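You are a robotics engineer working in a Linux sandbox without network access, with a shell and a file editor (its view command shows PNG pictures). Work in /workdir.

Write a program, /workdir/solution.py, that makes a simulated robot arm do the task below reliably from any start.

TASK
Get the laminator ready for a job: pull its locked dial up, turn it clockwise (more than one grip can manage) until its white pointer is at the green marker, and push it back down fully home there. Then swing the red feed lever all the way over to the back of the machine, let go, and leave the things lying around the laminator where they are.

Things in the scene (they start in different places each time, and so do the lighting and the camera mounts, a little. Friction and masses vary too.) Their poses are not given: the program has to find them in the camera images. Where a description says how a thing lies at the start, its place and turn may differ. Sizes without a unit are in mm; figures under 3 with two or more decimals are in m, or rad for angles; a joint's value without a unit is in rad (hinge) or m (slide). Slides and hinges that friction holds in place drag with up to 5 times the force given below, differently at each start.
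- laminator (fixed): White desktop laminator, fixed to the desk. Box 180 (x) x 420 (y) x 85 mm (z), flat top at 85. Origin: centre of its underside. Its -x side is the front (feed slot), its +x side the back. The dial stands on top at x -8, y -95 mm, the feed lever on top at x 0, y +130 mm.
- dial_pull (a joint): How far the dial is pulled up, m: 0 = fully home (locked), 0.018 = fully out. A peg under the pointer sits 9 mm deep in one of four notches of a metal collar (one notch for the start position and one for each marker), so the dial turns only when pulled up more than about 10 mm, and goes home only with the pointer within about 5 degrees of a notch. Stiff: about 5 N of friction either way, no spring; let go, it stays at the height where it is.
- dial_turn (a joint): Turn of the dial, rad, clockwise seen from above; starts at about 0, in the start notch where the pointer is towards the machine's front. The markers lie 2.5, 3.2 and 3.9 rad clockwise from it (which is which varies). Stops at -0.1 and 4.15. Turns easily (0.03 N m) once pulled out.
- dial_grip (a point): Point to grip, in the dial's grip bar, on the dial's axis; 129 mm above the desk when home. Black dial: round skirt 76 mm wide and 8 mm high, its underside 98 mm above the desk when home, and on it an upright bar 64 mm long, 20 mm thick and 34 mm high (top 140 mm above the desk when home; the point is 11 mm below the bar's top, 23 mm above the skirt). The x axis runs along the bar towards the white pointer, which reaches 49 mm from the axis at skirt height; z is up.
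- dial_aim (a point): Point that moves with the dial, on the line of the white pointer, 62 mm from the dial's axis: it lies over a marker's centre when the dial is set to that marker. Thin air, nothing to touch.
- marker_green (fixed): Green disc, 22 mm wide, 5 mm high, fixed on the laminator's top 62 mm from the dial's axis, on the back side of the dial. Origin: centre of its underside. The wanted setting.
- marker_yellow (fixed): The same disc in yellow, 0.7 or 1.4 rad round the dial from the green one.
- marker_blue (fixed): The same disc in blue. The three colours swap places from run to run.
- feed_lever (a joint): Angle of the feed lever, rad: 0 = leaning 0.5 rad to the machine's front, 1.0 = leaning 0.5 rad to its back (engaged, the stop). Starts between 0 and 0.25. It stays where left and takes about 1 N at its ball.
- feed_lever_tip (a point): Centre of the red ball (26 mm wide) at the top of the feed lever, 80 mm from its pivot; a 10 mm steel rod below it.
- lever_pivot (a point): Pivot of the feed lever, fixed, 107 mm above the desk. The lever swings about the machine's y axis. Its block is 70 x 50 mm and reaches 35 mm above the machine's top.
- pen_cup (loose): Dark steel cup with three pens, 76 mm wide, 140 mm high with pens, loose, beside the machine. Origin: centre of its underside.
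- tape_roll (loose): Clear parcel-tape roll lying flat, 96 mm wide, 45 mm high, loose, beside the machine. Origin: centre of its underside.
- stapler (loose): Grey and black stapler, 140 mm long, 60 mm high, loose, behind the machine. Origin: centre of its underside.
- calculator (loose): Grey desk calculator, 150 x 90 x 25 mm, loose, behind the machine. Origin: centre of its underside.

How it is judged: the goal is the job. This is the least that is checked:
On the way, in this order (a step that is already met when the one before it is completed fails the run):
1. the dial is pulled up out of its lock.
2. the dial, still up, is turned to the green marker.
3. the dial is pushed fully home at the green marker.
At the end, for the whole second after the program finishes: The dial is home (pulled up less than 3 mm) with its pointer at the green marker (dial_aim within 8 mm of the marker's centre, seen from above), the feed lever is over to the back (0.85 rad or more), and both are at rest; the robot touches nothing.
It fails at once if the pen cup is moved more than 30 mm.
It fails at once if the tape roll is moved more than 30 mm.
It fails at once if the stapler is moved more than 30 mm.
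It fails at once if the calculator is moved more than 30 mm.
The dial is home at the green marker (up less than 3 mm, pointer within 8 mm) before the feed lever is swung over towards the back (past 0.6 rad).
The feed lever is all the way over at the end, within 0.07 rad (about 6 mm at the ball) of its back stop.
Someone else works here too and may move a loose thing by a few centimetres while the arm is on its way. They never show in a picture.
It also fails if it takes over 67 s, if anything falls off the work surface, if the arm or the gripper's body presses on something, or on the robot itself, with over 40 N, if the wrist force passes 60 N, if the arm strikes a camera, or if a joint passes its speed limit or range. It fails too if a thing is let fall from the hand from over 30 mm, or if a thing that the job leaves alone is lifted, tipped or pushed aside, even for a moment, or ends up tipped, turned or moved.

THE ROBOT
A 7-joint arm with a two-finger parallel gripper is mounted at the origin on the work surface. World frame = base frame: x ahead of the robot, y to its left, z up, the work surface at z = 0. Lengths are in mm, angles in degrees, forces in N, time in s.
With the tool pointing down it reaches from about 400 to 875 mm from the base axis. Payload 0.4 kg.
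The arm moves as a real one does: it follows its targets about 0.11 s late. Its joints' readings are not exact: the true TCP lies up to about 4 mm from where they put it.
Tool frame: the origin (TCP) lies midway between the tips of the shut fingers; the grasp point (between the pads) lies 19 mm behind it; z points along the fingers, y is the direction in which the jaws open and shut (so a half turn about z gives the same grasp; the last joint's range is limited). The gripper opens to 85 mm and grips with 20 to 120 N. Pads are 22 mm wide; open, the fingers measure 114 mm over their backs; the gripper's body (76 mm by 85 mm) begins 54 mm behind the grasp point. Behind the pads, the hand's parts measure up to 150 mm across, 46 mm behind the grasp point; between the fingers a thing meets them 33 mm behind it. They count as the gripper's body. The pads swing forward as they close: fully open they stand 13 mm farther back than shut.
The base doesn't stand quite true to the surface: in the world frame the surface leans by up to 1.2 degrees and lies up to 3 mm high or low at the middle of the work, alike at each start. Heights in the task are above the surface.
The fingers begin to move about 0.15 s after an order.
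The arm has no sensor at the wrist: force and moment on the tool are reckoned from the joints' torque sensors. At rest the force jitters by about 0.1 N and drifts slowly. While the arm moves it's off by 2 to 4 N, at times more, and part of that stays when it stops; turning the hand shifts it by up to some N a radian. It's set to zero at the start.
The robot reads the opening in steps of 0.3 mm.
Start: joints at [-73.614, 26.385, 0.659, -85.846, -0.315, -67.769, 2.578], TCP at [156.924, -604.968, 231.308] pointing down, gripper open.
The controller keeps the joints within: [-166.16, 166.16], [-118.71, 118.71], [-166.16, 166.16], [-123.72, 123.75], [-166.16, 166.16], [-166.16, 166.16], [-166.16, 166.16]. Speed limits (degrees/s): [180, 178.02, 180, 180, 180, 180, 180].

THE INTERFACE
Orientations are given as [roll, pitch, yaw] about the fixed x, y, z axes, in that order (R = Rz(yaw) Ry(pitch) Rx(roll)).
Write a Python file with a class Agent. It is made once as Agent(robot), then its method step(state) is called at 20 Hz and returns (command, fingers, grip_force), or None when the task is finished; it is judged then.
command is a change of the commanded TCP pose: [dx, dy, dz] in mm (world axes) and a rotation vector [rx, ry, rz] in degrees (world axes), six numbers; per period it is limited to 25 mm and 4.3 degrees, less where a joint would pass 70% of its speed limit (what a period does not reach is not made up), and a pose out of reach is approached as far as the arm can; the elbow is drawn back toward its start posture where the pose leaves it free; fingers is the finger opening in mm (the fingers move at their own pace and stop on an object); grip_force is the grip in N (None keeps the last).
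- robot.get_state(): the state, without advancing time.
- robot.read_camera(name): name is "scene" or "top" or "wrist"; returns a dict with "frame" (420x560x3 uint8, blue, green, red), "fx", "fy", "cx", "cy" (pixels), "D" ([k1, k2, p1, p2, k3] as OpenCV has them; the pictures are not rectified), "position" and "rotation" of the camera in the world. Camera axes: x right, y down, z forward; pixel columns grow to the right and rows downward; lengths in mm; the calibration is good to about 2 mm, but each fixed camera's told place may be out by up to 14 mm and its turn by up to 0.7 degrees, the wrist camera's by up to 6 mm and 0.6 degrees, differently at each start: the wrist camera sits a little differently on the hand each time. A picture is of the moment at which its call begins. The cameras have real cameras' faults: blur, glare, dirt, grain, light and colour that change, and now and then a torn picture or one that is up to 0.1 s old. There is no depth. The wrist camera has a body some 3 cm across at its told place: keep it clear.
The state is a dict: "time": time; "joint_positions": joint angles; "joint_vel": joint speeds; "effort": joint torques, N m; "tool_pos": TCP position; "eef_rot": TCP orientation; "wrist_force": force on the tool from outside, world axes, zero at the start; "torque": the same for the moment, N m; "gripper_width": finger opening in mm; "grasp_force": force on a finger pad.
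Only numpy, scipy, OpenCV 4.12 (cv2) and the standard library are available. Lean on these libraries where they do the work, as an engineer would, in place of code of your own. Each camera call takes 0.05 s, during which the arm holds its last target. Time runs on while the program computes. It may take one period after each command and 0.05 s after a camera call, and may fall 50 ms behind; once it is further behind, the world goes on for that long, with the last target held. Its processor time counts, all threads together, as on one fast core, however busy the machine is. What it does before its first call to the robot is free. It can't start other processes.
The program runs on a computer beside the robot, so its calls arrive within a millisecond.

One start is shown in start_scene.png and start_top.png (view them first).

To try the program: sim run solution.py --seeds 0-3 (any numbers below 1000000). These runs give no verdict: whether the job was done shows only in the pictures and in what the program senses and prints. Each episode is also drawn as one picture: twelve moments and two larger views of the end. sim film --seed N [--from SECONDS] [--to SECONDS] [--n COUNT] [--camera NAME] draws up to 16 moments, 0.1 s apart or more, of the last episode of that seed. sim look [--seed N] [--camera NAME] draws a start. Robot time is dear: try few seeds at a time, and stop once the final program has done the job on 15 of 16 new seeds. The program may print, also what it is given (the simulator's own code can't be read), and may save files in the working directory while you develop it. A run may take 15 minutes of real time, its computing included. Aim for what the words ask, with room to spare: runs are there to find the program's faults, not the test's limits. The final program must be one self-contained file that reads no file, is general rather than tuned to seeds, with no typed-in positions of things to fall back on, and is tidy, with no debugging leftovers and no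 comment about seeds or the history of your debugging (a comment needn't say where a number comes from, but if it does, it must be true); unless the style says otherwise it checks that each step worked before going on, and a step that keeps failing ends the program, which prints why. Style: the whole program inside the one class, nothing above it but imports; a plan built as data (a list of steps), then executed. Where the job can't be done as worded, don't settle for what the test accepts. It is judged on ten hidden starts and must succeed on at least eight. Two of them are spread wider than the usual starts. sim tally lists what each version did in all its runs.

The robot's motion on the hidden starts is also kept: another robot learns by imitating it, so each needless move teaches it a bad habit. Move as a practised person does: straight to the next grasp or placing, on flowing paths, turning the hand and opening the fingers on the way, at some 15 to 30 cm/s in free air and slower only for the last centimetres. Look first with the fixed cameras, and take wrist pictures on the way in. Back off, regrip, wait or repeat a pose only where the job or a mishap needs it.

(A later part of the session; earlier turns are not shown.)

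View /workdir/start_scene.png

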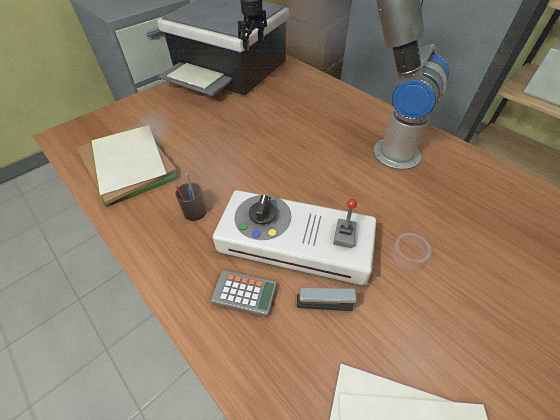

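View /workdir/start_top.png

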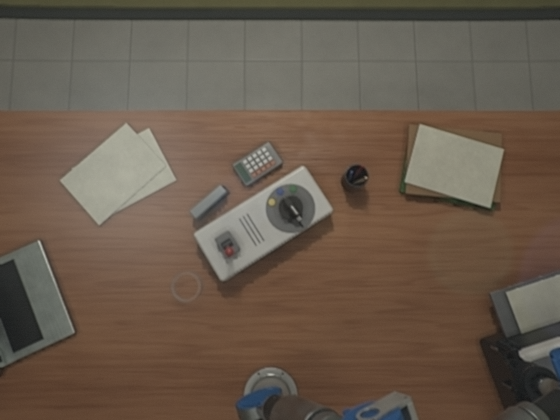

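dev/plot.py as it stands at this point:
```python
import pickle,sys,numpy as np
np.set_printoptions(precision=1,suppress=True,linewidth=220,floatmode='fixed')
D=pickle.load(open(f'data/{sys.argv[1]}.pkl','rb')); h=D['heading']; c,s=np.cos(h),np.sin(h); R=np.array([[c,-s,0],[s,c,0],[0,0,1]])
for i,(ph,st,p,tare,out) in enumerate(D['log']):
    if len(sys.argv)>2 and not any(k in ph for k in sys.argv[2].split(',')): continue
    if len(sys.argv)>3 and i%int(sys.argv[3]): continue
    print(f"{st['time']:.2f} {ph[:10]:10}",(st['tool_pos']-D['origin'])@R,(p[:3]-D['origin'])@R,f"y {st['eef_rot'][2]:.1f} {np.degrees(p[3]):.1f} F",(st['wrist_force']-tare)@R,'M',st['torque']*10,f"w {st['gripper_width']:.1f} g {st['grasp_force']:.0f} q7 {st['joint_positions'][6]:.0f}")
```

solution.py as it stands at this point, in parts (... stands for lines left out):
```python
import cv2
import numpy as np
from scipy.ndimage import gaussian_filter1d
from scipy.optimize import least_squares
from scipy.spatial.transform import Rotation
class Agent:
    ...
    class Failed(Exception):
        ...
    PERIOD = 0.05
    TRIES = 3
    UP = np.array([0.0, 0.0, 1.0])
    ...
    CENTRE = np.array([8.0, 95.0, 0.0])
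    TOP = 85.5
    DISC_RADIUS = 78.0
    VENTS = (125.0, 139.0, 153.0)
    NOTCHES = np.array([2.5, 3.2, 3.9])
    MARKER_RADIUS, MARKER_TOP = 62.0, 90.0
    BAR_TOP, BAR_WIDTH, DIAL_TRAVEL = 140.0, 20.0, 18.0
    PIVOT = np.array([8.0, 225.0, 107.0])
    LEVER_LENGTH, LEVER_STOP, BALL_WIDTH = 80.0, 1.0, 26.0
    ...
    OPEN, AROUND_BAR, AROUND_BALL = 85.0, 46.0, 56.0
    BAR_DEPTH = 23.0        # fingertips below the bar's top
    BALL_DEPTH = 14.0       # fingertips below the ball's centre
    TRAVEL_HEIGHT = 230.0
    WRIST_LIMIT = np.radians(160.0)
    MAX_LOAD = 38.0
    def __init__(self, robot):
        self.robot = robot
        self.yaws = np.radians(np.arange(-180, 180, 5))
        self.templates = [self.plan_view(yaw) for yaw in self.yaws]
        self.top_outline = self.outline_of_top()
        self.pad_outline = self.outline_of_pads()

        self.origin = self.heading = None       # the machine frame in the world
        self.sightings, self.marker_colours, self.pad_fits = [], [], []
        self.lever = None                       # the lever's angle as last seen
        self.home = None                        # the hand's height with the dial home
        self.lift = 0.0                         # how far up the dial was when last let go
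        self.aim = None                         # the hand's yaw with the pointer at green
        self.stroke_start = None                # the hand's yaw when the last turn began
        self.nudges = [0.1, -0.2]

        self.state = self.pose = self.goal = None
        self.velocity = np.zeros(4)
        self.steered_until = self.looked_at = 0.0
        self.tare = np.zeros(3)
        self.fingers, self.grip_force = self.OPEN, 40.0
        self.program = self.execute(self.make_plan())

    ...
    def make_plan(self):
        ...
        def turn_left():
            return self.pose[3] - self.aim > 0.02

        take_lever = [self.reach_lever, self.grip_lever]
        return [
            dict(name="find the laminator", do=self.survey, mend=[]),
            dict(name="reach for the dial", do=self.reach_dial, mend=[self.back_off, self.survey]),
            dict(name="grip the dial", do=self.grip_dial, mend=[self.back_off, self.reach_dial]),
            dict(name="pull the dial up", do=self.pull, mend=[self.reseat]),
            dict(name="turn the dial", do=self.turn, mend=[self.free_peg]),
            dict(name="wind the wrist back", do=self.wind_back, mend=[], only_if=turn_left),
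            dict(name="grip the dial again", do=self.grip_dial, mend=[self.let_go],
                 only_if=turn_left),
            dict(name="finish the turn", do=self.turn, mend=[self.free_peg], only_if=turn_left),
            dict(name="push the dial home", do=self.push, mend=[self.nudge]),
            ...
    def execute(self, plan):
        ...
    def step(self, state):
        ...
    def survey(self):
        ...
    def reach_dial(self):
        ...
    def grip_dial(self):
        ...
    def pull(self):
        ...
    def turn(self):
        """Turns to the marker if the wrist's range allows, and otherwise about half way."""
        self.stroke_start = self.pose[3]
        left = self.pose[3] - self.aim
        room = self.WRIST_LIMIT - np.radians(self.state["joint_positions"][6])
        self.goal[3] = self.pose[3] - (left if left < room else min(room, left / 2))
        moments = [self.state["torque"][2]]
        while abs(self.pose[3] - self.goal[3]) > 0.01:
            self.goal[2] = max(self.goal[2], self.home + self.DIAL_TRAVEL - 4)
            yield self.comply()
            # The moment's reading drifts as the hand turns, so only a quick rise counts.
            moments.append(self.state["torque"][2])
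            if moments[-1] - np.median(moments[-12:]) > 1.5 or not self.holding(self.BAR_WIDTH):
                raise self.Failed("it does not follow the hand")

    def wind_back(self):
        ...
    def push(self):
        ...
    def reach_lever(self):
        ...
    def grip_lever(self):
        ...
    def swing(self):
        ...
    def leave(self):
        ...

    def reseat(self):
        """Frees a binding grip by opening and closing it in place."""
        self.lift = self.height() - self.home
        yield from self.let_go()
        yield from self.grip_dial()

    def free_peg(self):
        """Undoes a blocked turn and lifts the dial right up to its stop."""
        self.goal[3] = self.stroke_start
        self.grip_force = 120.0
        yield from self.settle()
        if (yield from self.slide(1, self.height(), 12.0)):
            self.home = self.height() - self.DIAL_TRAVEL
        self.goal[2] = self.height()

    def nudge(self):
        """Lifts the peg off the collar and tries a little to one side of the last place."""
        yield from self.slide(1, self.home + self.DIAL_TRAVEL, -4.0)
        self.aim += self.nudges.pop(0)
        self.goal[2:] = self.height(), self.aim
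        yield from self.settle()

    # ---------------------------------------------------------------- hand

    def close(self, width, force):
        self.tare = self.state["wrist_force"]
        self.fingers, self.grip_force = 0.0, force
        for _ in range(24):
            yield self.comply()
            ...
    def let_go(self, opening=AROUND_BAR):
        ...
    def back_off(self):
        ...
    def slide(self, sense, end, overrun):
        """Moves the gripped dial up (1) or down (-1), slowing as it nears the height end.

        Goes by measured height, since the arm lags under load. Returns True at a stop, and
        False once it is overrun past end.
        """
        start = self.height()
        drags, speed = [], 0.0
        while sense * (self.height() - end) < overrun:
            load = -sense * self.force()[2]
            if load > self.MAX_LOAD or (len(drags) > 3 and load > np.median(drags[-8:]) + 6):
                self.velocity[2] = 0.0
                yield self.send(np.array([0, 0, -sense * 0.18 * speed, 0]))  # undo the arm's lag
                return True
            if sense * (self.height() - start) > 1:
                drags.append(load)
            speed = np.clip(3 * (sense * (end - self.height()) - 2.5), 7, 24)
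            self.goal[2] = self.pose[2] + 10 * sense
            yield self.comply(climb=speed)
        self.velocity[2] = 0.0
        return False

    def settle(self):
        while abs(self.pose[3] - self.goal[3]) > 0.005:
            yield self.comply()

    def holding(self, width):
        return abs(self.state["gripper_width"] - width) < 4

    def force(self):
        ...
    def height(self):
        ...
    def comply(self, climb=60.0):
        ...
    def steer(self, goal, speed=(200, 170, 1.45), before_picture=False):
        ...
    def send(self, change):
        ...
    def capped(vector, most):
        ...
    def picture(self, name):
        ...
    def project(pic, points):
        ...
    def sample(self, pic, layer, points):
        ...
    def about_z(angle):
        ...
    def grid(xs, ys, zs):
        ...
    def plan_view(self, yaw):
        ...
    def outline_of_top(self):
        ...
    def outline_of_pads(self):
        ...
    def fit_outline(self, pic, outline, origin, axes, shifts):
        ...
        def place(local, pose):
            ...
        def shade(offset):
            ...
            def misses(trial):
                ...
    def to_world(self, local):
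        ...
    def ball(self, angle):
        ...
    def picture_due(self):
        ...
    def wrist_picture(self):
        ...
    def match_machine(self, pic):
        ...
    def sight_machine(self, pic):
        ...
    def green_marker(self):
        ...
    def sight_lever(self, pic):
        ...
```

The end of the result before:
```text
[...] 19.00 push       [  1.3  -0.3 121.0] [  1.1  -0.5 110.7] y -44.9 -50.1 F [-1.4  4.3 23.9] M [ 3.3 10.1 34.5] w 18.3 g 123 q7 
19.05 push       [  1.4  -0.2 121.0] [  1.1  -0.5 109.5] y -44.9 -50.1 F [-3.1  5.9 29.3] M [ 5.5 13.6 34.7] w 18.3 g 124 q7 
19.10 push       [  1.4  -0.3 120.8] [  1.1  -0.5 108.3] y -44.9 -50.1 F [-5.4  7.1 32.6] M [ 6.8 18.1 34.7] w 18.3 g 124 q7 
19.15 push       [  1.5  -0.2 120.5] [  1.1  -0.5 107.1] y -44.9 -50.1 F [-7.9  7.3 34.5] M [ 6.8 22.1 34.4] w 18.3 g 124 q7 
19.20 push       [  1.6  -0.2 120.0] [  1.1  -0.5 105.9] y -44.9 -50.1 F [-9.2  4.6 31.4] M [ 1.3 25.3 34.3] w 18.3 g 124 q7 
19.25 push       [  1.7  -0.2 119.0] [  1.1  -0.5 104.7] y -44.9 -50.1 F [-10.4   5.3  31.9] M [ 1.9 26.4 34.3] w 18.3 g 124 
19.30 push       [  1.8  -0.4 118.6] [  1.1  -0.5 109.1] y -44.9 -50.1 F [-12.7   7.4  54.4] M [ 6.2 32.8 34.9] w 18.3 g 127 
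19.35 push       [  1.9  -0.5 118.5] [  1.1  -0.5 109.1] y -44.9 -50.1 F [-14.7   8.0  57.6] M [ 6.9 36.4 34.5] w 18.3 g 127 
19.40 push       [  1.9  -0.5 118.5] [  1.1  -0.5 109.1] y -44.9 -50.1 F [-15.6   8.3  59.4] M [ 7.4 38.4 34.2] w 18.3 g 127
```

```bash
cd /workdir; python3 - <<'E'
s=open('solution.py').read()
def rep(a,b):
    global s
    assert s.count(a)==1,(s.count(a),a)
    s=s.replace(a,b)
a=s.index("    def free_peg(self):"); b=s.index("    # ---------------------------------------------------------------- hand")
s=s[:a]+'''    def free_peg(self):
        """Lifts the dial right up to its stop, from which its home height follows."""
        self.grip_force = 120.0
        stopped = yield from self.slide(1, self.height() + 6, self.DIAL_TRAVEL)
        self.goal[2] = self.height()
        if not stopped:
            raise self.Failed("the dial's top stop was not felt")
        self.home = self.height() - self.DIAL_TRAVEL

    def nudge(self):
        """Turns the raised dial a little, first to one side of the marker, then to the other."""
        self.aim += self.nudges.pop(0)
        yield from self.settle(self.aim)

'''+s[b:]
rep("mend=[self.nudge]","mend=[self.free_peg, self.nudge]")
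rep('''        self.stroke_start = None                # the hand's yaw when the last turn began
''','')
rep('''        self.stroke_start = self.pose[3]
        left = self.pose[3] - self.aim
''','''        start = self.pose[3]
        left = start - self.aim
''')
rep("self.goal[3] = self.pose[3] - (left","self.goal[3] = start - (left")
rep('''                raise self.Failed("it does not follow the hand")''','''                yield from self.settle(max(start - 1.0, min(start, self.pose[3] + 0.4)))
                raise self.Failed("it does not follow the hand")''')
rep("self.settle(max(start - 1.0, min(start, self.pose[3] + 0.4)))","self.settle(min(start, self.pose[3] + 0.4))")
rep('''    def settle(self):
        while''','''    def settle(self, yaw):
        self.goal[3] = yaw
        while''')
rep("self.nudges = [0.1, -0.2]","self.nudges = [0.1, -0.2]               # changes of aim to try if the peg misses")
open('solution.py','w').write(s)
E
cat solution.py dev/tail.py > dev/run.py;cat dev/run.py dev/fault1.py > dev/f1.py; sim run dev/f1.py --seeds 3 | grep -v drawn
```

```text
seed 3: ran (26.45 s)
  peaks (forces smoothed over 0.04 s; joint_speed as a share of its limit): {'wrist_N': 38.41, 'joint_speed': 0.44}
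  printed:
    Could not turn the dial: it does not follow the hand.
    Could not push the dial home: it stopped 7.9 mm short.
    Could not push the dial home: it stopped 4.9 mm short.
    Could not push the dial home: it stopped 8.2 mm short.
    Stopping: 3 tries to push the dial home failed.
    r9225_3536 org [553.0, -74.0, 2.0] hd 7.7 green 2 lever [] p0.77 p0.89 t1.00 p0.86 t1.00 t1.00 t1.00 t1.00 t0.99
    r9225_3536 summary IndexError('list index out of range') ['p0.77', 'p0.89', 't1.00', 'p0.86', 't1.00', 't1.00', 't1.00', 't1.00', 't0.99']
1 run
```

```bash
cd /workdir; python3 - <<'E'
s=open('solution.py').read()
def rep(a,b):
    global s
    assert s.count(a)==1,(s.count(a),a)
    s=s.replace(a,b)
rep('''            if load > self.MAX_LOAD or (len(drags) > 3 and load > np.median(drags[-8:]) + 6):
''','''            left = sense * (end - self.height())
            harder = len(drags) > 3 and load > np.median(drags[-12:]) + 6
            # Away from the end, more load is only rubbing unless the hand has stalled too.
            stalled = sense * (self.height() - last) < 0.2
            if load > self.MAX_LOAD or (harder and (stalled or left < 1.5)):
''')
rep('''            speed = np.clip(3 * (sense * (end - self.height()) - 2.5), 7, 24)
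''','''            last = self.height()
            speed = np.clip(3 * (left - 2.5), 7, 24)
''')
rep("        start = self.height()\n","        start = last = self.height()\n")
open('solution.py','w').write(s)
E
cat solution.py dev/tail.py > dev/run.py;cat dev/run.py dev/fault1.py > dev/f1.py; sim run dev/f1.py --seeds 3
```

```text
seed 3: ran (26.65 s)
  peaks (forces smoothed over 0.04 s; joint_speed as a share of its limit): {'wrist_N': 43.17, 'joint_speed': 0.44}
  printed:
    Could not turn the dial: it does not follow the hand.
    Could not push the dial home: it stopped 7.8 mm short.
    Could not push the dial home: it stopped 4.8 mm short.
    Could not push the dial home: it stopped 8.2 mm short.
    Stopping: 3 tries to push the dial home failed.
    r9225_3536 org [553.0, -74.0, 2.0] hd 7.7 green 2 lever [] p0.77 p0.89 t1.00 p0.86 t1.00 t1.00 t1.00 t1.00 t0.99
    r9225_3536 summary IndexError('list index out of range') ['p0.77', 'p0.89', 't1.00', 'p0.86', 't1.00', 't1.00', 't1.00', 't1.00', 't0.99']
seed 3 drawn, picture: /workdir/pics/film_32_3.png
1 run
```

```bash
cd /workdir; python3 dev/plot.py r9225_3536 push,nudge,free | cut -c1-120| awk '$1>15.2 && $1<21.5' | awk 'NR%2==0 || /push/'
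```

```text
15.25 push       [  0.7  -0.9 136.8] [  0.3  -0.1 127.3] y -44.3 -44.4 F [ 1.0 -1.9 10.2] M [-3.1  5.8 -0.0] w 18.3 g 82
15.30 push       [  0.8  -1.0 136.4] [  0.3  -0.1 126.1] y -44.3 -44.4 F [-1.8 -1.2 12.2] M [-2.8 11.8 -0.0] w 18.3 g 82
15.35 push       [  0.8  -1.0 135.7] [  0.3  -0.1 124.9] y -44.3 -44.4 F [-3.1 -0.7 12.8] M [-2.3 14.6  0.1] w 18.3 g 82
15.40 push       [  0.8  -1.0 134.5] [  0.3  -0.1 123.7] y -44.4 -44.4 F [-2.8 -1.0 12.4] M [-2.1 14.6  0.1] w 18.3 g 82
15.45 push       [  0.8  -1.0 133.2] [  0.3  -0.1 122.5] y -44.4 -44.4 F [-2.6 -1.8 12.0] M [-2.5 14.3 -0.0] w 18.3 g 82
15.50 push       [  0.8  -1.0 132.0] [  0.3  -0.1 121.3] y -44.4 -44.4 F [-2.1 -0.6 11.3] M [-1.4 14.4  0.4] w 18.3 g 82
15.55 push       [  0.8  -1.0 130.8] [  0.3  -0.1 120.1] y -44.4 -44.4 F [-2.6 -0.9 11.5] M [-1.7 14.6  0.1] w 18.3 g 82
15.60 push       [  0.8  -1.0 129.5] [  0.3  -0.1 118.9] y -44.4 -44.4 F [-3.1  0.1 12.5] M [-1.6 14.7  0.2] w 18.3 g 82
15.65 push       [  0.8  -1.0 128.3] [  0.3  -0.1 117.8] y -44.4 -44.4 F [-1.9  0.3 13.7] M [-1.6 13.9  0.6] w 18.3 g 82
15.70 push       [  0.7  -0.9 127.1] [  0.3  -0.1 117.0] y -44.4 -44.4 F [-1.7  1.1 17.0] M [ 1.1 14.4  1.2] w 18.3 g 83
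15.75 push       [  0.7  -0.8 126.8] [  0.3  -0.1 116.1] y -44.3 -44.4 F [-4.6  3.0 28.2] M [ 2.0 20.3  1.6] w 18.3 g 85
15.80 push       [  0.8  -0.8 126.7] [  0.3  -0.1 119.1] y -44.3 -44.4 F [-7.0  3.8 33.3] M [ 3.2 24.9  1.7] w 18.3 g 85
15.90 free_peg   [  0.9  -0.7 126.5] [  0.2  -0.1 120.4] y -44.2 -44.4 F [-11.5   6.0  41.7] M [ 5.7 30.4  3.6] w 17.3 g
16.00 free_peg   [  0.9  -0.7 126.5] [  0.2  -0.1 121.5] y -44.2 -44.4 F [-9.1  5.0 40.6] M [ 4.5 25.9  3.8] w 17.3 g 12
16.10 free_peg   [  0.9  -0.7 126.5] [  0.2  -0.1 122.6] y -44.2 -44.4 F [-8.2  3.7 31.8] M [ 2.7 23.6  3.5] w 17.3 g 12
16.20 free_peg   [  0.9  -0.6 126.6] [  0.2  -0.1 123.6] y -44.2 -44.4 F [-6.7  2.6 26.6] M [ 1.3 20.1  3.4] w 17.3 g 12
16.30 free_peg   [  0.8  -0.6 126.6] [  0.2  -0.1 124.7] y -44.2 -44.4 F [-4.9  1.6 21.1] M [-0.2 15.9  3.1] w 17.3 g 12
16.40 free_peg   [  0.8  -0.6 126.7] [  0.2  -0.1 125.7] y -44.2 -44.4 F [-2.8  0.3 15.3] M [-1.8 11.5  3.1] w 17.3 g 11
16.50 free_peg   [  0.7  -0.6 126.7] [  0.2  -0.1 126.7] y -44.2 -44.4 F [-1.1 -0.7 10.1] M [-3.2  7.8  2.9] w 17.3 g 11
16.60 free_peg   [  0.7  -0.6 126.9] [  0.2  -0.1 127.7] y -44.2 -44.4 F [ 0.6 -1.5  4.4] M [-3.8  4.7  2.4] w 17.3 g 11
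16.70 free_peg   [  0.7  -0.6 127.0] [  0.2  -0.1 128.6] y -44.3 -44.4 F [ 2.4 -3.3 -0.4] M [-6.1  1.0  1.8] w 17.3 g 11
16.80 free_peg   [  0.6  -0.7 127.3] [  0.2  -0.1 129.5] y -44.4 -44.4 F [ 4.7 -5.1 -8.0] M [-8.0 -3.7  0.5] w 17.3 g 11
16.90 free_peg   [  0.6  -0.7 127.7] [  0.2  -0.1 130.2] y -44.4 -44.4 F [  6.4  -5.1 -11.6] M [-8.1 -6.9 -0.0] w 17.3 g
17.00 free_peg   [  0.6  -0.7 128.3] [  0.2  -0.1 130.9] y -44.4 -44.4 F [  6.7  -4.5 -11.6] M [-7.6 -7.2  0.1] w 17.3 g
17.10 free_peg   [  0.6  -0.8 129.0] [  0.2  -0.1 131.6] y -44.4 -44.4 F [  7.2  -4.4 -11.3] M [-7.6 -7.6  0.5] w 17.3 g
17.20 free_peg   [  0.6  -0.8 129.8] [  0.2  -0.1 132.3] y -44.4 -44.4 F [  7.9  -3.7 -11.2] M [-7.1 -7.9  0.8] w 17.3 g
17.30 free_peg   [  0.6  -0.8 130.5] [  0.2  -0.1 133.0] y -44.4 -44.4 F [  7.9  -4.0 -11.2] M [-7.3 -7.9  0.7] w 17.3 g
17.40 free_peg   [  0.6  -0.8 131.1] [  0.2  -0.1 133.7] y -44.4 -44.4 F [  6.9  -3.2 -10.8] M [-7.0 -7.5  0.5] w 17.3 g
17.50 free_peg   [  0.6  -0.8 131.8] [  0.2  -0.1 134.4] y -44.4 -44.4 F [  7.3  -3.6 -11.6] M [-7.0 -7.7  0.5] w 17.3 g
17.60 free_peg   [  0.6  -0.8 132.5] [  0.2  -0.1 135.1] y -44.4 -44.4 F [  7.8  -3.8 -11.6] M [-7.1 -8.1  0.6] w 17.3 g
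17.70 free_peg   [  0.6  -0.8 133.2] [  0.2  -0.1 135.8] y -44.4 -44.4 F [  8.0  -3.5 -11.6] M [-6.9 -8.3  0.7] w 17.3 g
17.80 free_peg   [  0.6  -0.8 133.9] [  0.2  -0.1 136.5] y -44.4 -44.4 F [  8.3  -3.8 -11.5] M [-7.1 -8.9  0.8] w 17.3 g
17.90 free_peg   [  0.6  -0.8 134.5] [  0.2  -0.1 137.2] y -44.4 -44.4 F [  8.7  -3.8 -11.8] M [-7.0 -9.4  0.9] w 17.3 g
18.00 free_peg   [  0.6  -0.8 135.2] [  0.2  -0.1 137.9] y -44.4 -44.4 F [  8.9  -3.8 -11.7] M [-7.1 -9.8  0.8] w 17.3 g
18.10 free_peg   [  0.6  -0.8 135.9] [  0.2  -0.1 138.6] y -44.4 -44.4 F [  8.6  -4.3 -11.6] M [ -7.4 -10.0   0.6] w 17.
18.20 free_peg   [  0.6  -0.8 136.5] [  0.2  -0.1 139.3] y -44.4 -44.4 F [  9.9  -6.0 -11.5] M [ -8.4 -11.3   0.6] w 17.
18.30 free_peg   [  0.6  -0.8 137.2] [  0.2  -0.1 140.0] y -44.4 -44.4 F [ 10.9  -6.1 -13.2] M [ -9.0 -12.4   0.7] w 17.
18.40 nudge      [  0.6  -0.7 137.2] [  0.3  -0.1 137.5] y -44.4 -42.5 F [ 11.5  -7.2 -17.6] M [-10.2 -14.2   0.8] w 17.
18.50 nudge      [  0.6  -0.8 137.1] [  0.3  -0.2 137.0] y -43.8 -40.1 F [ 8.9 -6.1 -6.7] M [-7.5 -8.7 -0.9] w 17.3 g 11
18.60 nudge      [  0.7  -0.8 137.1] [  0.3  -0.2 137.0] y -41.6 -39.0 F [ 6.1 -3.3 -4.2] M [-5.7 -4.1 -0.9] w 17.3 g 11
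18.70 push       [  0.7  -0.8 137.1] [  0.3  -0.2 135.8] y -40.0 -38.7 F [ 5.5 -2.0 -5.4] M [-4.9 -4.2 -0.9] w 17.3 g 11
18.75 push       [  0.7  -0.9 137.1] [  0.3  -0.2 134.6] y -39.5 -38.7 F [ 5.6 -2.5 -5.3] M [-5.0 -4.0 -1.0] w 17.3 g 11
18.80 push       [  0.7  -0.9 137.0] [  0.3  -0.2 133.4] y -39.2 -38.7 F [ 5.0 -1.5 -0.4] M [-3.4 -1.7 -0.7] w 17.3 g 11
18.85 push       [  0.7  -0.9 137.0] [  0.3  -0.2 132.2] y -39.0 -38.7 F [ 3.1 -0.2  5.6] M [-2.0  2.4 -0.6] w 17.3 g 11
18.90 push       [  0.8  -1.0 136.9] [  0.3  -0.2 131.0] y -38.9 -38.7 F [ 0.9  0.3 11.8] M [-0.9  6.9 -0.8] w 17.3 g 12
18.95 push       [  0.8  -1.0 136.6] [  0.3  -0.2 129.8] y -38.9 -38.7 F [ 0.5  0.2 11.6] M [-1.0  8.3 -0.7] w 17.3 g 12
19.00 push       [  0.8  -1.0 136.2] [  0.3  -0.2 128.6] y -38.8 -38.7 F [-0.7  0.1 11.4] M [-1.1  9.6 -1.1] w 17.3 g 12
19.05 push       [  0.8  -1.0 135.7] [  0.3  -0.2 127.4] y -38.8 -38.7 F [-0.5 -0.0 11.9] M [-1.4  9.8 -0.9] w 17.3 g 12
19.10 push       [  0.8  -1.0 135.3] [  0.3  -0.2 126.2] y -38.8 -38.7 F [-0.8  0.2 12.0] M [-1.3 10.6 -0.9] w 17.3 g 12
19.15 push       [  0.7  -1.0 134.8] [  0.3  -0.2 125.0] y -38.8 -38.7 F [-1.8  0.0 12.2] M [-1.6 11.7 -1.2] w 17.3 g 12
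19.20 push       [  0.7  -1.0 134.4] [  0.3  -0.2 123.8] y -38.8 -38.7 F [-1.9 -0.3 12.0] M [-1.7 12.5 -1.2] w 17.3 g 12
19.25 push       [  0.7  -1.0 133.9] [  0.3  -0.2 122.6] y -38.8 -38.7 F [-2.9 -0.2 13.4] M [-2.0 13.4 -1.5] w 17.3 g 12
19.30 push       [  0.7  -1.0 133.0] [  0.3  -0.2 121.4] y -38.8 -38.7 F [-2.3 -0.0 13.5] M [-1.9 13.0 -1.1] w 17.3 g 12
19.35 push       [  0.7  -1.0 131.9] [  0.3  -0.2 120.2] y -38.8 -38.7 F [-2.6 -0.2 13.9] M [-2.1 13.1 -1.4] w 17.3 g 12
19.40 push       [  0.7  -1.0 130.7] [  0.3  -0.2 119.0] y -38.8 -38.7 F [-2.8 -1.2 13.4] M [-2.6 13.5 -1.7] w 17.3 g 12
19.45 push       [  0.7  -1.0 129.5] [  0.3  -0.2 117.8] y -38.8 -38.7 F [-2.5 -0.1 13.3] M [-1.9 13.3 -1.3] w 17.3 g 12
19.50 push       [  0.7  -1.0 128.2] [  0.3  -0.2 116.8] y -38.8 -38.7 F [-2.2 -1.1 11.9] M [-2.0 13.4 -1.4] w 17.3 g 12
19.55 push       [  0.7  -0.9 127.0] [  0.3  -0.2 116.0] y -38.8 -38.7 F [-2.2 -1.0 12.7] M [-2.2 13.3 -1.5] w 17.3 g 12
19.60 push       [  0.7  -0.9 125.9] [  0.3  -0.2 115.4] y -38.8 -38.7 F [-2.9 -1.3 12.1] M [-2.1 13.8 -1.7] w 17.3 g 12
19.65 push       [  0.7  -0.9 125.0] [  0.3  -0.2 114.9] y -38.7 -38.7 F [-2.9 -0.4 16.5] M [-1.1 14.2  0.8] w 17.3 g 12
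19.70 push       [  0.8  -0.8 124.5] [  0.3  -0.2 114.5] y -38.6 -38.7 F [-3.6  1.1 19.4] M [-0.2 15.6  2.7] w 17.3 g 12
19.75 push       [  0.8  -0.8 124.2] [  0.3  -0.2 114.1] y -38.6 -38.7 F [-4.9  1.4 22.2] M [ 0.1 17.6  3.3] w 17.3 g 12
19.80 push       [  0.8  -0.8 124.1] [  0.3  -0.2 115.5] y -38.6 -38.7 F [-5.9  1.9 24.1] M [ 0.7 19.5  3.6] w 17.3 g 12
19.90 free_peg   [  0.8  -0.8 123.9] [  0.3  -0.2 116.8] y -38.5 -38.7 F [-4.3  1.6 21.9] M [ 0.2 17.3  4.9] w 17.3 g 12
20.00 free_peg   [  0.8  -0.8 123.9] [  0.3  -0.2 117.9] y -38.5 -38.7 F [-4.6  2.1 21.8] M [ 0.5 17.9  5.0] w 17.3 g 12
20.10 free_peg   [  0.8  -0.8 123.9] [  0.3  -0.2 119.0] y -38.4 -38.7 F [-2.7  1.1 19.9] M [-0.1 13.5  4.9] w 17.3 g 12
20.20 free_peg   [  0.8  -0.8 123.9] [  0.3  -0.2 120.0] y -38.4 -38.7 F [-0.9  0.3 19.0] M [-1.0  9.4  4.6] w 17.3 g 12
20.30 free_peg   [  0.7  -0.8 123.9] [  0.3  -0.2 121.1] y -38.4 -38.7 F [ 0.6 -0.3 17.7] M [-1.5  5.7  4.5] w 17.3 g 12
20.40 free_peg   [  0.7  -0.7 123.9] [  0.3  -0.2 122.2] y -38.4 -38.7 F [ 2.2 -0.9 14.8] M [-2.3  2.1  4.5] w 17.3 g 12
20.50 free_peg   [  0.7  -0.7 123.9] [  0.3  -0.2 123.3] y -38.4 -38.7 F [ 4.0 -1.6 10.3] M [-3.2 -1.3  4.5] w 17.3 g 12
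20.60 free_peg   [  0.6  -0.7 124.0] [  0.3  -0.2 124.3] y -38.4 -38.7 F [ 5.3 -2.4  7.0] M [-4.3 -4.3  4.2] w 17.3 g 12
20.70 free_peg   [  0.5  -0.6 124.0] [  0.3  -0.2 125.4] y -38.4 -38.7 F [ 6.9 -3.3  2.1] M [-5.8 -8.4  4.5] w 17.3 g 12
20.80 free_peg   [  0.5  -0.6 124.1] [  0.3  -0.2 126.4] y -38.4 -38.7 F [ 8.9 -4.7 -6.5] M [ -7.7 -12.4   4.3] w 17.3 g
20.90 free_peg   [  0.4  -0.6 124.3] [  0.3  -0.2 127.4] y -38.4 -38.7 F [10.7 -5.2 -7.7] M [ -8.3 -15.5   4.0] w 17.3 g
21.00 free_peg   [  0.4  -0.7 125.0] [  0.3  -0.2 128.2] y -38.5 -38.7 F [11.4 -5.3 -9.6] M [ -8.7 -16.1   2.0] w 17.3 g
21.10 free_peg   [  0.3  -0.7 125.6] [  0.4  -0.2 128.9] y -38.6 -38.7 F [ 11.7  -5.8 -11.4] M [ -9.1 -17.0   0.5] w 17.
21.20 free_peg   [  0.3  -0.7 126.2] [  0.4  -0.2 129.6] y -38.7 -38.7 F [ 12.1  -5.9 -11.4] M [ -9.5 -17.5   0.4] w 17.
21.30 free_peg   [  0.4  -0.7 126.8] [  0.5  -0.3 130.3] y -38.7 -38.7 F [ 11.7  -6.3 -10.5] M [ -9.8 -17.6   0.1] w 17.
21.40 free_peg   [  0.4  -0.7 127.5] [  0.6  -0.3 131.0] y -38.7 -38.7 F [ 12.2  -6.8 -11.3] M [ -9.7 -17.6   0.2] w 17.
```

```bash
cd /workdir; python3 - <<'E'
s=open('solution.py').read()
def rep(a,b):
    global s
    assert s.count(a)==1,(s.count(a),a)
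    s=s.replace(a,b)
rep('''        """Turns the raised dial a little, first to one side of the marker, then to the other."""
        self.aim += self.nudges.pop(0)
''','''        """Lifts the dial and turns it a little the way that the notch's edge was urging it."""
        for _ in range(3):
            yield self.steer(self.pose)
        pressed = self.state["torque"][2]
        yield from self.free_peg()
        self.aim += np.copysign(0.07, pressed - self.state["torque"][2])
''')
rep("mend=[self.free_peg, self.nudge]","mend=[self.nudge]")
rep("        self.nudges = [0.1, -0.2]               # changes of aim to try if the peg misses\n","")
open('solution.py','w').write(s)
E
cat solution.py dev/tail.py > dev/run.py;cat dev/run.py dev/fault1.py > dev/f1.py; sim run dev/f1.py --seeds 3
```

```text
seed 3: ran (34.5 s)
  peaks (forces smoothed over 0.04 s; joint_speed as a share of its limit): {'wrist_N': 47.4, 'joint_speed': 0.44}
  printed:
    Could not turn the dial: it does not follow the hand.
    Could not push the dial home: it stopped 7.8 mm short.
    Could not push the dial home: it stopped 6.0 mm short.
    Could not grip the lever: the fingers closed to 0.0 mm.
    The dial is home at the green marker and the lever is at its back stop.
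    r9225_3536 org [553.0, -74.0, 2.0] hd 7.7 green 2 lever [0.13, 0.12, 0.12, 0.17, 0.17, 0.17, 1.0] p0.77 p0.89 t1.00 p0.86 t1.00 t1.00 t1.00 t1.00 t0.99
      up 2.0..17.9 end -0.4 rel -0.4 pullF -23 pushF 13/33 Mz 4.00 q7 -71..95 swingF 23
seed 3 drawn, picture: /workdir/pics/film_33_3.png
1 run
```

```bash
cd /workdir; awk 'length>100{print FILENAME": "FNR}' solution.py; sed -n '1,385p' solution.py
```

```text
solution.py: 587
import cv2
import numpy as np
from scipy.ndimage import gaussian_filter1d
from scipy.optimize import least_squares
from scipy.spatial.transform import Rotation


class Agent:
    """Sets the laminator's dial to the green marker, then swings its feed lever back.

    Units are mm, rad, N and s. The machine frame has its origin on the dial's axis at desk
    height, x towards the machine's back and y towards the lever. The hand always points down,
    so its pose is (x, y, z, yaw).
    """

    class Failed(Exception):
        """A step did not have its effect."""

    PERIOD = 0.05
    TRIES = 3
    UP = np.array([0.0, 0.0, 1.0])

    # The machine, in the machine frame.
    CENTRE = np.array([8.0, 95.0, 0.0])
    TOP = 85.5
    DISC_RADIUS = 78.0
    VENTS = (125.0, 139.0, 153.0)
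    NOTCHES = np.array([2.5, 3.2, 3.9])
    MARKER_RADIUS, MARKER_TOP = 62.0, 90.0
    BAR_TOP, BAR_WIDTH, DIAL_TRAVEL = 140.0, 20.0, 18.0
    PIVOT = np.array([8.0, 225.0, 107.0])
    LEVER_LENGTH, LEVER_STOP, BALL_WIDTH = 80.0, 1.0, 26.0

    # The hand.
    OPEN, AROUND_BAR, AROUND_BALL = 85.0, 46.0, 56.0
    BAR_DEPTH = 23.0        # fingertips below the bar's top
    BALL_DEPTH = 14.0       # fingertips below the ball's centre
    TRAVEL_HEIGHT = 230.0
    WRIST_LIMIT = np.radians(160.0)
    MAX_LOAD = 38.0

    def __init__(self, robot):
        self.robot = robot
        self.yaws = np.radians(np.arange(-180, 180, 5))
        self.templates = [self.plan_view(yaw) for yaw in self.yaws]
        self.top_outline = self.outline_of_top()
        self.pad_outline = self.outline_of_pads()

        self.origin = self.heading = None       # the machine frame in the world
        self.sightings, self.marker_colours, self.pad_fits = [], [], []
        self.lever = None                       # the lever's angle as last seen
        self.home = None                        # the hand's height with the dial home
        self.lift = 0.0                         # how far up the dial was when last let go
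        self.aim = None                         # the hand's yaw with the pointer at green

        self.state = self.pose = self.goal = None
        self.velocity = np.zeros(4)
        self.steered_until = self.looked_at = 0.0
        self.tare = np.zeros(3)
        self.fingers, self.grip_force = self.OPEN, 40.0
        self.program = self.execute(self.make_plan())

    # ---------------------------------------------------------------- plan

    def make_plan(self):
        """Each step has a name, an action that checks its own effect, what to do before
        another try, and optionally a condition without which it is skipped."""
        def turn_left():
            return self.pose[3] - self.aim > 0.02

        take_lever = [self.reach_lever, self.grip_lever]
        return [
            dict(name="find the laminator", do=self.survey, mend=[]),
            dict(name="reach for the dial", do=self.reach_dial, mend=[self.back_off, self.survey]),
            dict(name="grip the dial", do=self.grip_dial, mend=[self.back_off, self.reach_dial]),
            dict(name="pull the dial up", do=self.pull, mend=[self.reseat]),
            dict(name="turn the dial", do=self.turn, mend=[self.free_peg]),
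            dict(name="wind the wrist back", do=self.wind_back, mend=[], only_if=turn_left),
            dict(name="grip the dial again", do=self.grip_dial, mend=[self.let_go],
                 only_if=turn_left),
            dict(name="finish the turn", do=self.turn, mend=[self.free_peg], only_if=turn_left),
            dict(name="push the dial home", do=self.push, mend=[self.nudge]),
            dict(name="reach for the lever", do=self.reach_lever, mend=[]),
            dict(name="grip the lever", do=self.grip_lever, mend=[self.back_off, self.reach_lever]),
            dict(name="swing the lever back", do=self.swing, mend=[self.back_off, *take_lever]),
            dict(name="let go of the lever", do=self.leave, mend=[*take_lever, self.swing]),
        ]

    def execute(self, plan):
        for step in plan:
            if "only_if" in step and not step["only_if"]():
                continue
            for attempt in range(self.TRIES):
                try:
                    for action in (step["mend"] if attempt else []) + [step["do"]]:
                        yield from action()
                    break
                except self.Failed as why:
                    print(f"Could not {step['name']}: {why}.")
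            else:
                print(f"Stopping: {self.TRIES} tries to {step['name']} failed.")
                yield from self.back_off()
                return
        print("The dial is home at the green marker and the lever is at its back stop.")

    def step(self, state):
        if self.pose is None:
            self.pose = np.r_[state["tool_pos"], np.radians(state["eef_rot"][2])]
            self.goal = self.pose.copy()
        self.state = state
        return next(self.program, None)

    # ---------------------------------------------------------------- steps

    def survey(self):
        """Finds the machine roughly with the two fixed cameras."""
        self.wrist_picture()
        matches = [self.match_machine(self.picture(name)) for name in ("scene", "top")]
        (_, other, other_heading), (score, origin, heading) = sorted(matches, key=lambda m: m[0])
        if score < 7:
            raise self.Failed("neither fixed camera shows it")
        if np.linalg.norm(other - origin) < 50 and abs(other_heading - heading) < 0.2:
            origin, heading = (origin + other) / 2, (heading + other_heading) / 2
        self.origin, self.heading = origin, heading
        self.sightings, self.marker_colours = [], []
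        yield self.steer(self.pose)

    def reach_dial(self):
        """Sweeps over and down around the bar, refining its place from wrist pictures."""
        self.fingers = self.OPEN
        looks = 0
        while True:
            grasp = self.origin + (self.BAR_TOP - self.BAR_DEPTH) * self.UP
            away = np.linalg.norm(grasp[:2] - self.pose[:2])
            above = self.pose[2] - grasp[2]
            sure = len(self.sightings) >= 3
            if looks > 12 and not sure:
                raise self.Failed("the wrist camera does not show the dial")
            self.goal = np.r_[grasp, self.heading]
            if away > 70 or not self.sightings:
                self.goal[2] = self.TRAVEL_HEIGHT
            elif not sure or (away > 5 and above > 35):
                self.goal[2] += 45
            elif above < 2 and away < 1.5:
                break
            elif above < 50:
                self.fingers = self.AROUND_BAR
            look = away < 150 and above > 30 and self.picture_due()
            yield self.steer(self.goal, (280 if away > 170 else 220, 150, 0.7), look)
            if look:
                self.sight_machine(self.wrist_picture())
                looks += 1
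        self.aim = self.heading - self.NOTCHES[self.green_marker()]

    def grip_dial(self):
        yield from self.close(self.BAR_WIDTH, 80.0)
        self.home = self.height() - self.lift

    def pull(self):
        """Lifts the dial to just short of its top stop."""
        stopped = yield from self.slide(1, self.home + self.DIAL_TRAVEL, -2.5)
        self.goal[2] = self.height()
        risen = self.height() - self.home
        if risen < 13:
            raise self.Failed(f"it rose only {risen:.1f} mm")
        if stopped:
            self.home = self.height() - self.DIAL_TRAVEL

    def turn(self):
        """Turns to the marker if the wrist's range allows, and otherwise about half way."""
        start = self.pose[3]
        left = start - self.aim
        room = self.WRIST_LIMIT - np.radians(self.state["joint_positions"][6])
        self.goal[3] = start - (left if left < room else min(room, left / 2))
        moments = [self.state["torque"][2]]
        while abs(self.pose[3] - self.goal[3]) > 0.01:
            self.goal[2] = max(self.goal[2], self.home + self.DIAL_TRAVEL - 4)
            yield self.comply()
            # The moment's reading drifts as the hand turns, so only a quick rise counts.
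            moments.append(self.state["torque"][2])
            if moments[-1] - np.median(moments[-12:]) > 1.5 or not self.holding(self.BAR_WIDTH):
                yield from self.settle(min(start, self.pose[3] + 0.4))
                raise self.Failed("it does not follow the hand")

    def wind_back(self):
        """Opens around the bar and turns the hand half a turn anticlockwise."""
        self.lift = self.height() - self.home
        yield from self.let_go(self.OPEN)
        self.goal[3] += np.pi
        self.aim += np.pi
        while self.goal[3] - self.pose[3] > 0.03:
            if self.goal[3] - self.pose[3] < 0.4:
                self.fingers = self.AROUND_BAR
            yield self.steer(self.goal)

    def push(self):
        """Presses the dial down until it stops, which must be at the height it started from."""
        if abs(self.goal[3] - self.aim) > 0.02:
            raise self.Failed("the turn is not complete")
        stopped = yield from self.slide(-1, self.home, 6.0)
        short = self.height() - self.home
        if not stopped:
            raise self.Failed("no stop was felt")
        if short > 4:
            raise self.Failed(f"it stopped {short:.1f} mm short")

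    def reach_lever(self):
        """Arcs over to the ball, reading the lever's angle from wrist pictures on the way."""
        yield from self.let_go(self.AROUND_BALL)
        clear = min(self.height() + 22, self.TRAVEL_HEIGHT - 15)
        furthest = 0.4 if self.lever is None else self.LEVER_STOP + 0.2
        angles, looks = [], 0
        while True:
            self.lever = np.median(angles) if angles else 0.0
            grasp = self.to_world(self.ball(self.lever)) - self.BALL_DEPTH * self.UP
            away = np.linalg.norm(grasp[:2] - self.pose[:2])
            twist = abs(self.heading - self.pose[3])
            if looks > 10 and not angles:
                raise self.Failed("the wrist camera does not show the ball")
            self.goal = np.r_[grasp, self.heading]
            if away > 25 or twist > 0.7 or not angles:
                self.goal[2] += 50
                if self.pose[2] < clear:
                    self.goal[[0, 1, 3]] = self.pose[[0, 1, 3]]
            elif np.linalg.norm(grasp - self.pose[:3]) < 3 and twist < 0.05:
                return
            look = away < 120 and twist < 1.3 and len(angles) < 3 and self.picture_due()
            # A long way for the wrist slows the travel, so that both end together.
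            yield self.steer(self.goal, (200 if twist < 1 else 140, 170, 1.45), look)
            if look:
                angle = self.sight_lever(self.wrist_picture())
                looks += 1
                if angle is not None and angle < furthest:
                    angles.append(angle)

    def grip_lever(self):
        yield from self.close(self.BALL_WIDTH, 20.0)

    def swing(self):
        """Carries the ball along its arc until the back stop is felt."""
        axes = self.about_z(self.heading)
        offset = self.state["tool_pos"] - self.to_world(self.ball(self.lever))
        angle, rate, drags = self.lever, 0.0, []
        while angle < self.LEVER_STOP + 0.25:
            x, _, z = (self.state["tool_pos"] - offset - self.origin) @ axes - self.PIVOT
            lean = np.arctan2(x, z)
            reached = lean + self.LEVER_STOP / 2
            load = -self.force() @ axes @ [np.cos(lean), 0, -np.sin(lean)]
            near_stop = reached > self.LEVER_STOP - 0.13
            if near_stop and load > (np.median(drags) if drags else 5) + 7:
                return
            if load > 28 or not self.holding(self.BALL_WIDTH):
                raise self.Failed(f"it caught or slipped at {reached:.2f} rad")
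            if not near_stop and reached > self.lever + 0.05:
                drags.append(load)
            rate = np.clip(5 * (self.LEVER_STOP - angle), 0.25, min(rate + 0.25, 1.4))
            angle += rate * self.PERIOD
            yield self.send(np.r_[self.to_world(self.ball(angle)) + offset - self.pose[:3], 0])
        raise self.Failed("no stop was felt")

    def leave(self):
        """Lets go, rises clear of the ball and looks that the lever has stayed over."""
        yield from self.back_off()
        angle = self.sight_lever(self.wrist_picture())
        if angle is not None and angle < self.LEVER_STOP - 0.08:
            raise self.Failed(f"it stands at {angle:.2f} rad")

    # ---------------------------------------------------------------- mending

    def reseat(self):
        """Frees a binding grip by opening and closing it in place."""
        self.lift = self.height() - self.home
        yield from self.let_go()
        yield from self.grip_dial()

    def free_peg(self):
        """Lifts the dial right up to its stop, from which its home height follows."""
        self.grip_force = 120.0
        stopped = yield from self.slide(1, self.height() + 6, self.DIAL_TRAVEL)
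        self.goal[2] = self.height()
        if not stopped:
            raise self.Failed("the dial's top stop was not felt")
        self.home = self.height() - self.DIAL_TRAVEL

    def nudge(self):
        """Lifts the dial and turns it a little the way that the notch's edge was urging it."""
        for _ in range(3):
            yield self.steer(self.pose)
        pressed = self.state["torque"][2]
        yield from self.free_peg()
        self.aim += np.copysign(0.07, pressed - self.state["torque"][2])
        yield from self.settle(self.aim)

    # ---------------------------------------------------------------- hand

    def close(self, width, force):
        self.tare = self.state["wrist_force"]
        self.fingers, self.grip_force = 0.0, force
        for _ in range(24):
            yield self.comply()
            if self.state["grasp_force"] > 0.6 * force and self.holding(width):
                return
        raise self.Failed(f"the fingers closed to {self.state['gripper_width']:.1f} mm")

    def let_go(self, opening=AROUND_BAR):
        """Opens the fingers. The arm keeps its load until the pads are off, so that it cannot
        drag the thing back, and then aims for the height at which it held it."""
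        held = np.r_[self.pose[:2], self.height(), self.goal[3]]
        free = min(self.state["gripper_width"] + 3, opening - 1)
        self.fingers = opening
        for _ in range(12):
            if self.state["gripper_width"] > free:
                break
            yield self.steer(np.r_[self.pose[:3], self.goal[3]])
        self.goal = held

    def back_off(self):
        yield from self.let_go(self.AROUND_BALL)
        self.goal[2] = min(self.goal[2] + 55, self.TRAVEL_HEIGHT)
        while abs(self.goal[2] - self.pose[2]) > 1:
            yield self.steer(self.goal)

    def slide(self, sense, end, overrun):
        """Moves the gripped dial up (1) or down (-1), slowing as it nears the height end.

        Goes by measured height, since the arm lags under load. Returns True at a stop, and
        False once it is overrun past end.
        """
        start = last = self.height()
        drags, speed = [], 0.0
        while sense * (self.height() - end) < overrun:
            load = -sense * self.force()[2]
            left = sense * (end - self.height())
            harder = len(drags) > 3 and load > np.median(drags[-12:]) + 6
            # Away from the end, more load is only rubbing unless the hand has stalled too.
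            stalled = sense * (self.height() - last) < 0.2
            if load > self.MAX_LOAD or (harder and (stalled or left < 1.5)):
                self.velocity[2] = 0.0
                yield self.send(np.array([0, 0, -sense * 0.18 * speed, 0]))  # undo the arm's lag
                return True
            if sense * (self.height() - start) > 1:
                drags.append(load)
            last = self.height()
            speed = np.clip(3 * (left - 2.5), 7, 24)
            self.goal[2] = self.pose[2] + 10 * sense
            yield self.comply(climb=speed)
        self.velocity[2] = 0.0
        return False

    def settle(self, yaw):
        self.goal[3] = yaw
        while abs(self.pose[3] - self.goal[3]) > 0.005:
            yield self.comply()

    def holding(self, width):
        return abs(self.state["gripper_width"] - width) < 4

    def force(self):
        return self.state["wrist_force"] - self.tare

    def height(self):
        return self.state["tool_pos"][2]

    # ---------------------------------------------------------------- motion

    def comply(self, climb=60.0):
        """One period towards the goal, which gives way to any large force on the hand."""
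        force = self.force()
        for part in (slice(0, 2), slice(2, 3)):
            self.goal[part] += self.capped(0.03 * (force[part] - self.capped(force[part], 12)), 1)
        return self.steer(self.goal, speed=(30, climb, 1.45))

    def steer(self, goal, speed=(200, 170, 1.45), before_picture=False):
        """One period towards a pose.

        Level travel, height and yaw each keep their own speed and acceleration limit, so the
        goal may change on the way without a stop. The period that a picture takes is shared
        between the commands before and after it.
        """
        until = self.state["time"] + self.PERIOD * (1.5 if before_picture else 1.0)
        dt = np.clip(until - self.steered_until, self.PERIOD, 1.5 * self.PERIOD)
        self.steered_until = until
        change = np.zeros(4)
        parts = (slice(0, 2), slice(2, 3), slice(3, 4))
        for part, top, accel, most in zip(parts, speed, (800, 600, 6.0), (20.0, 14.0, 0.074)):
```

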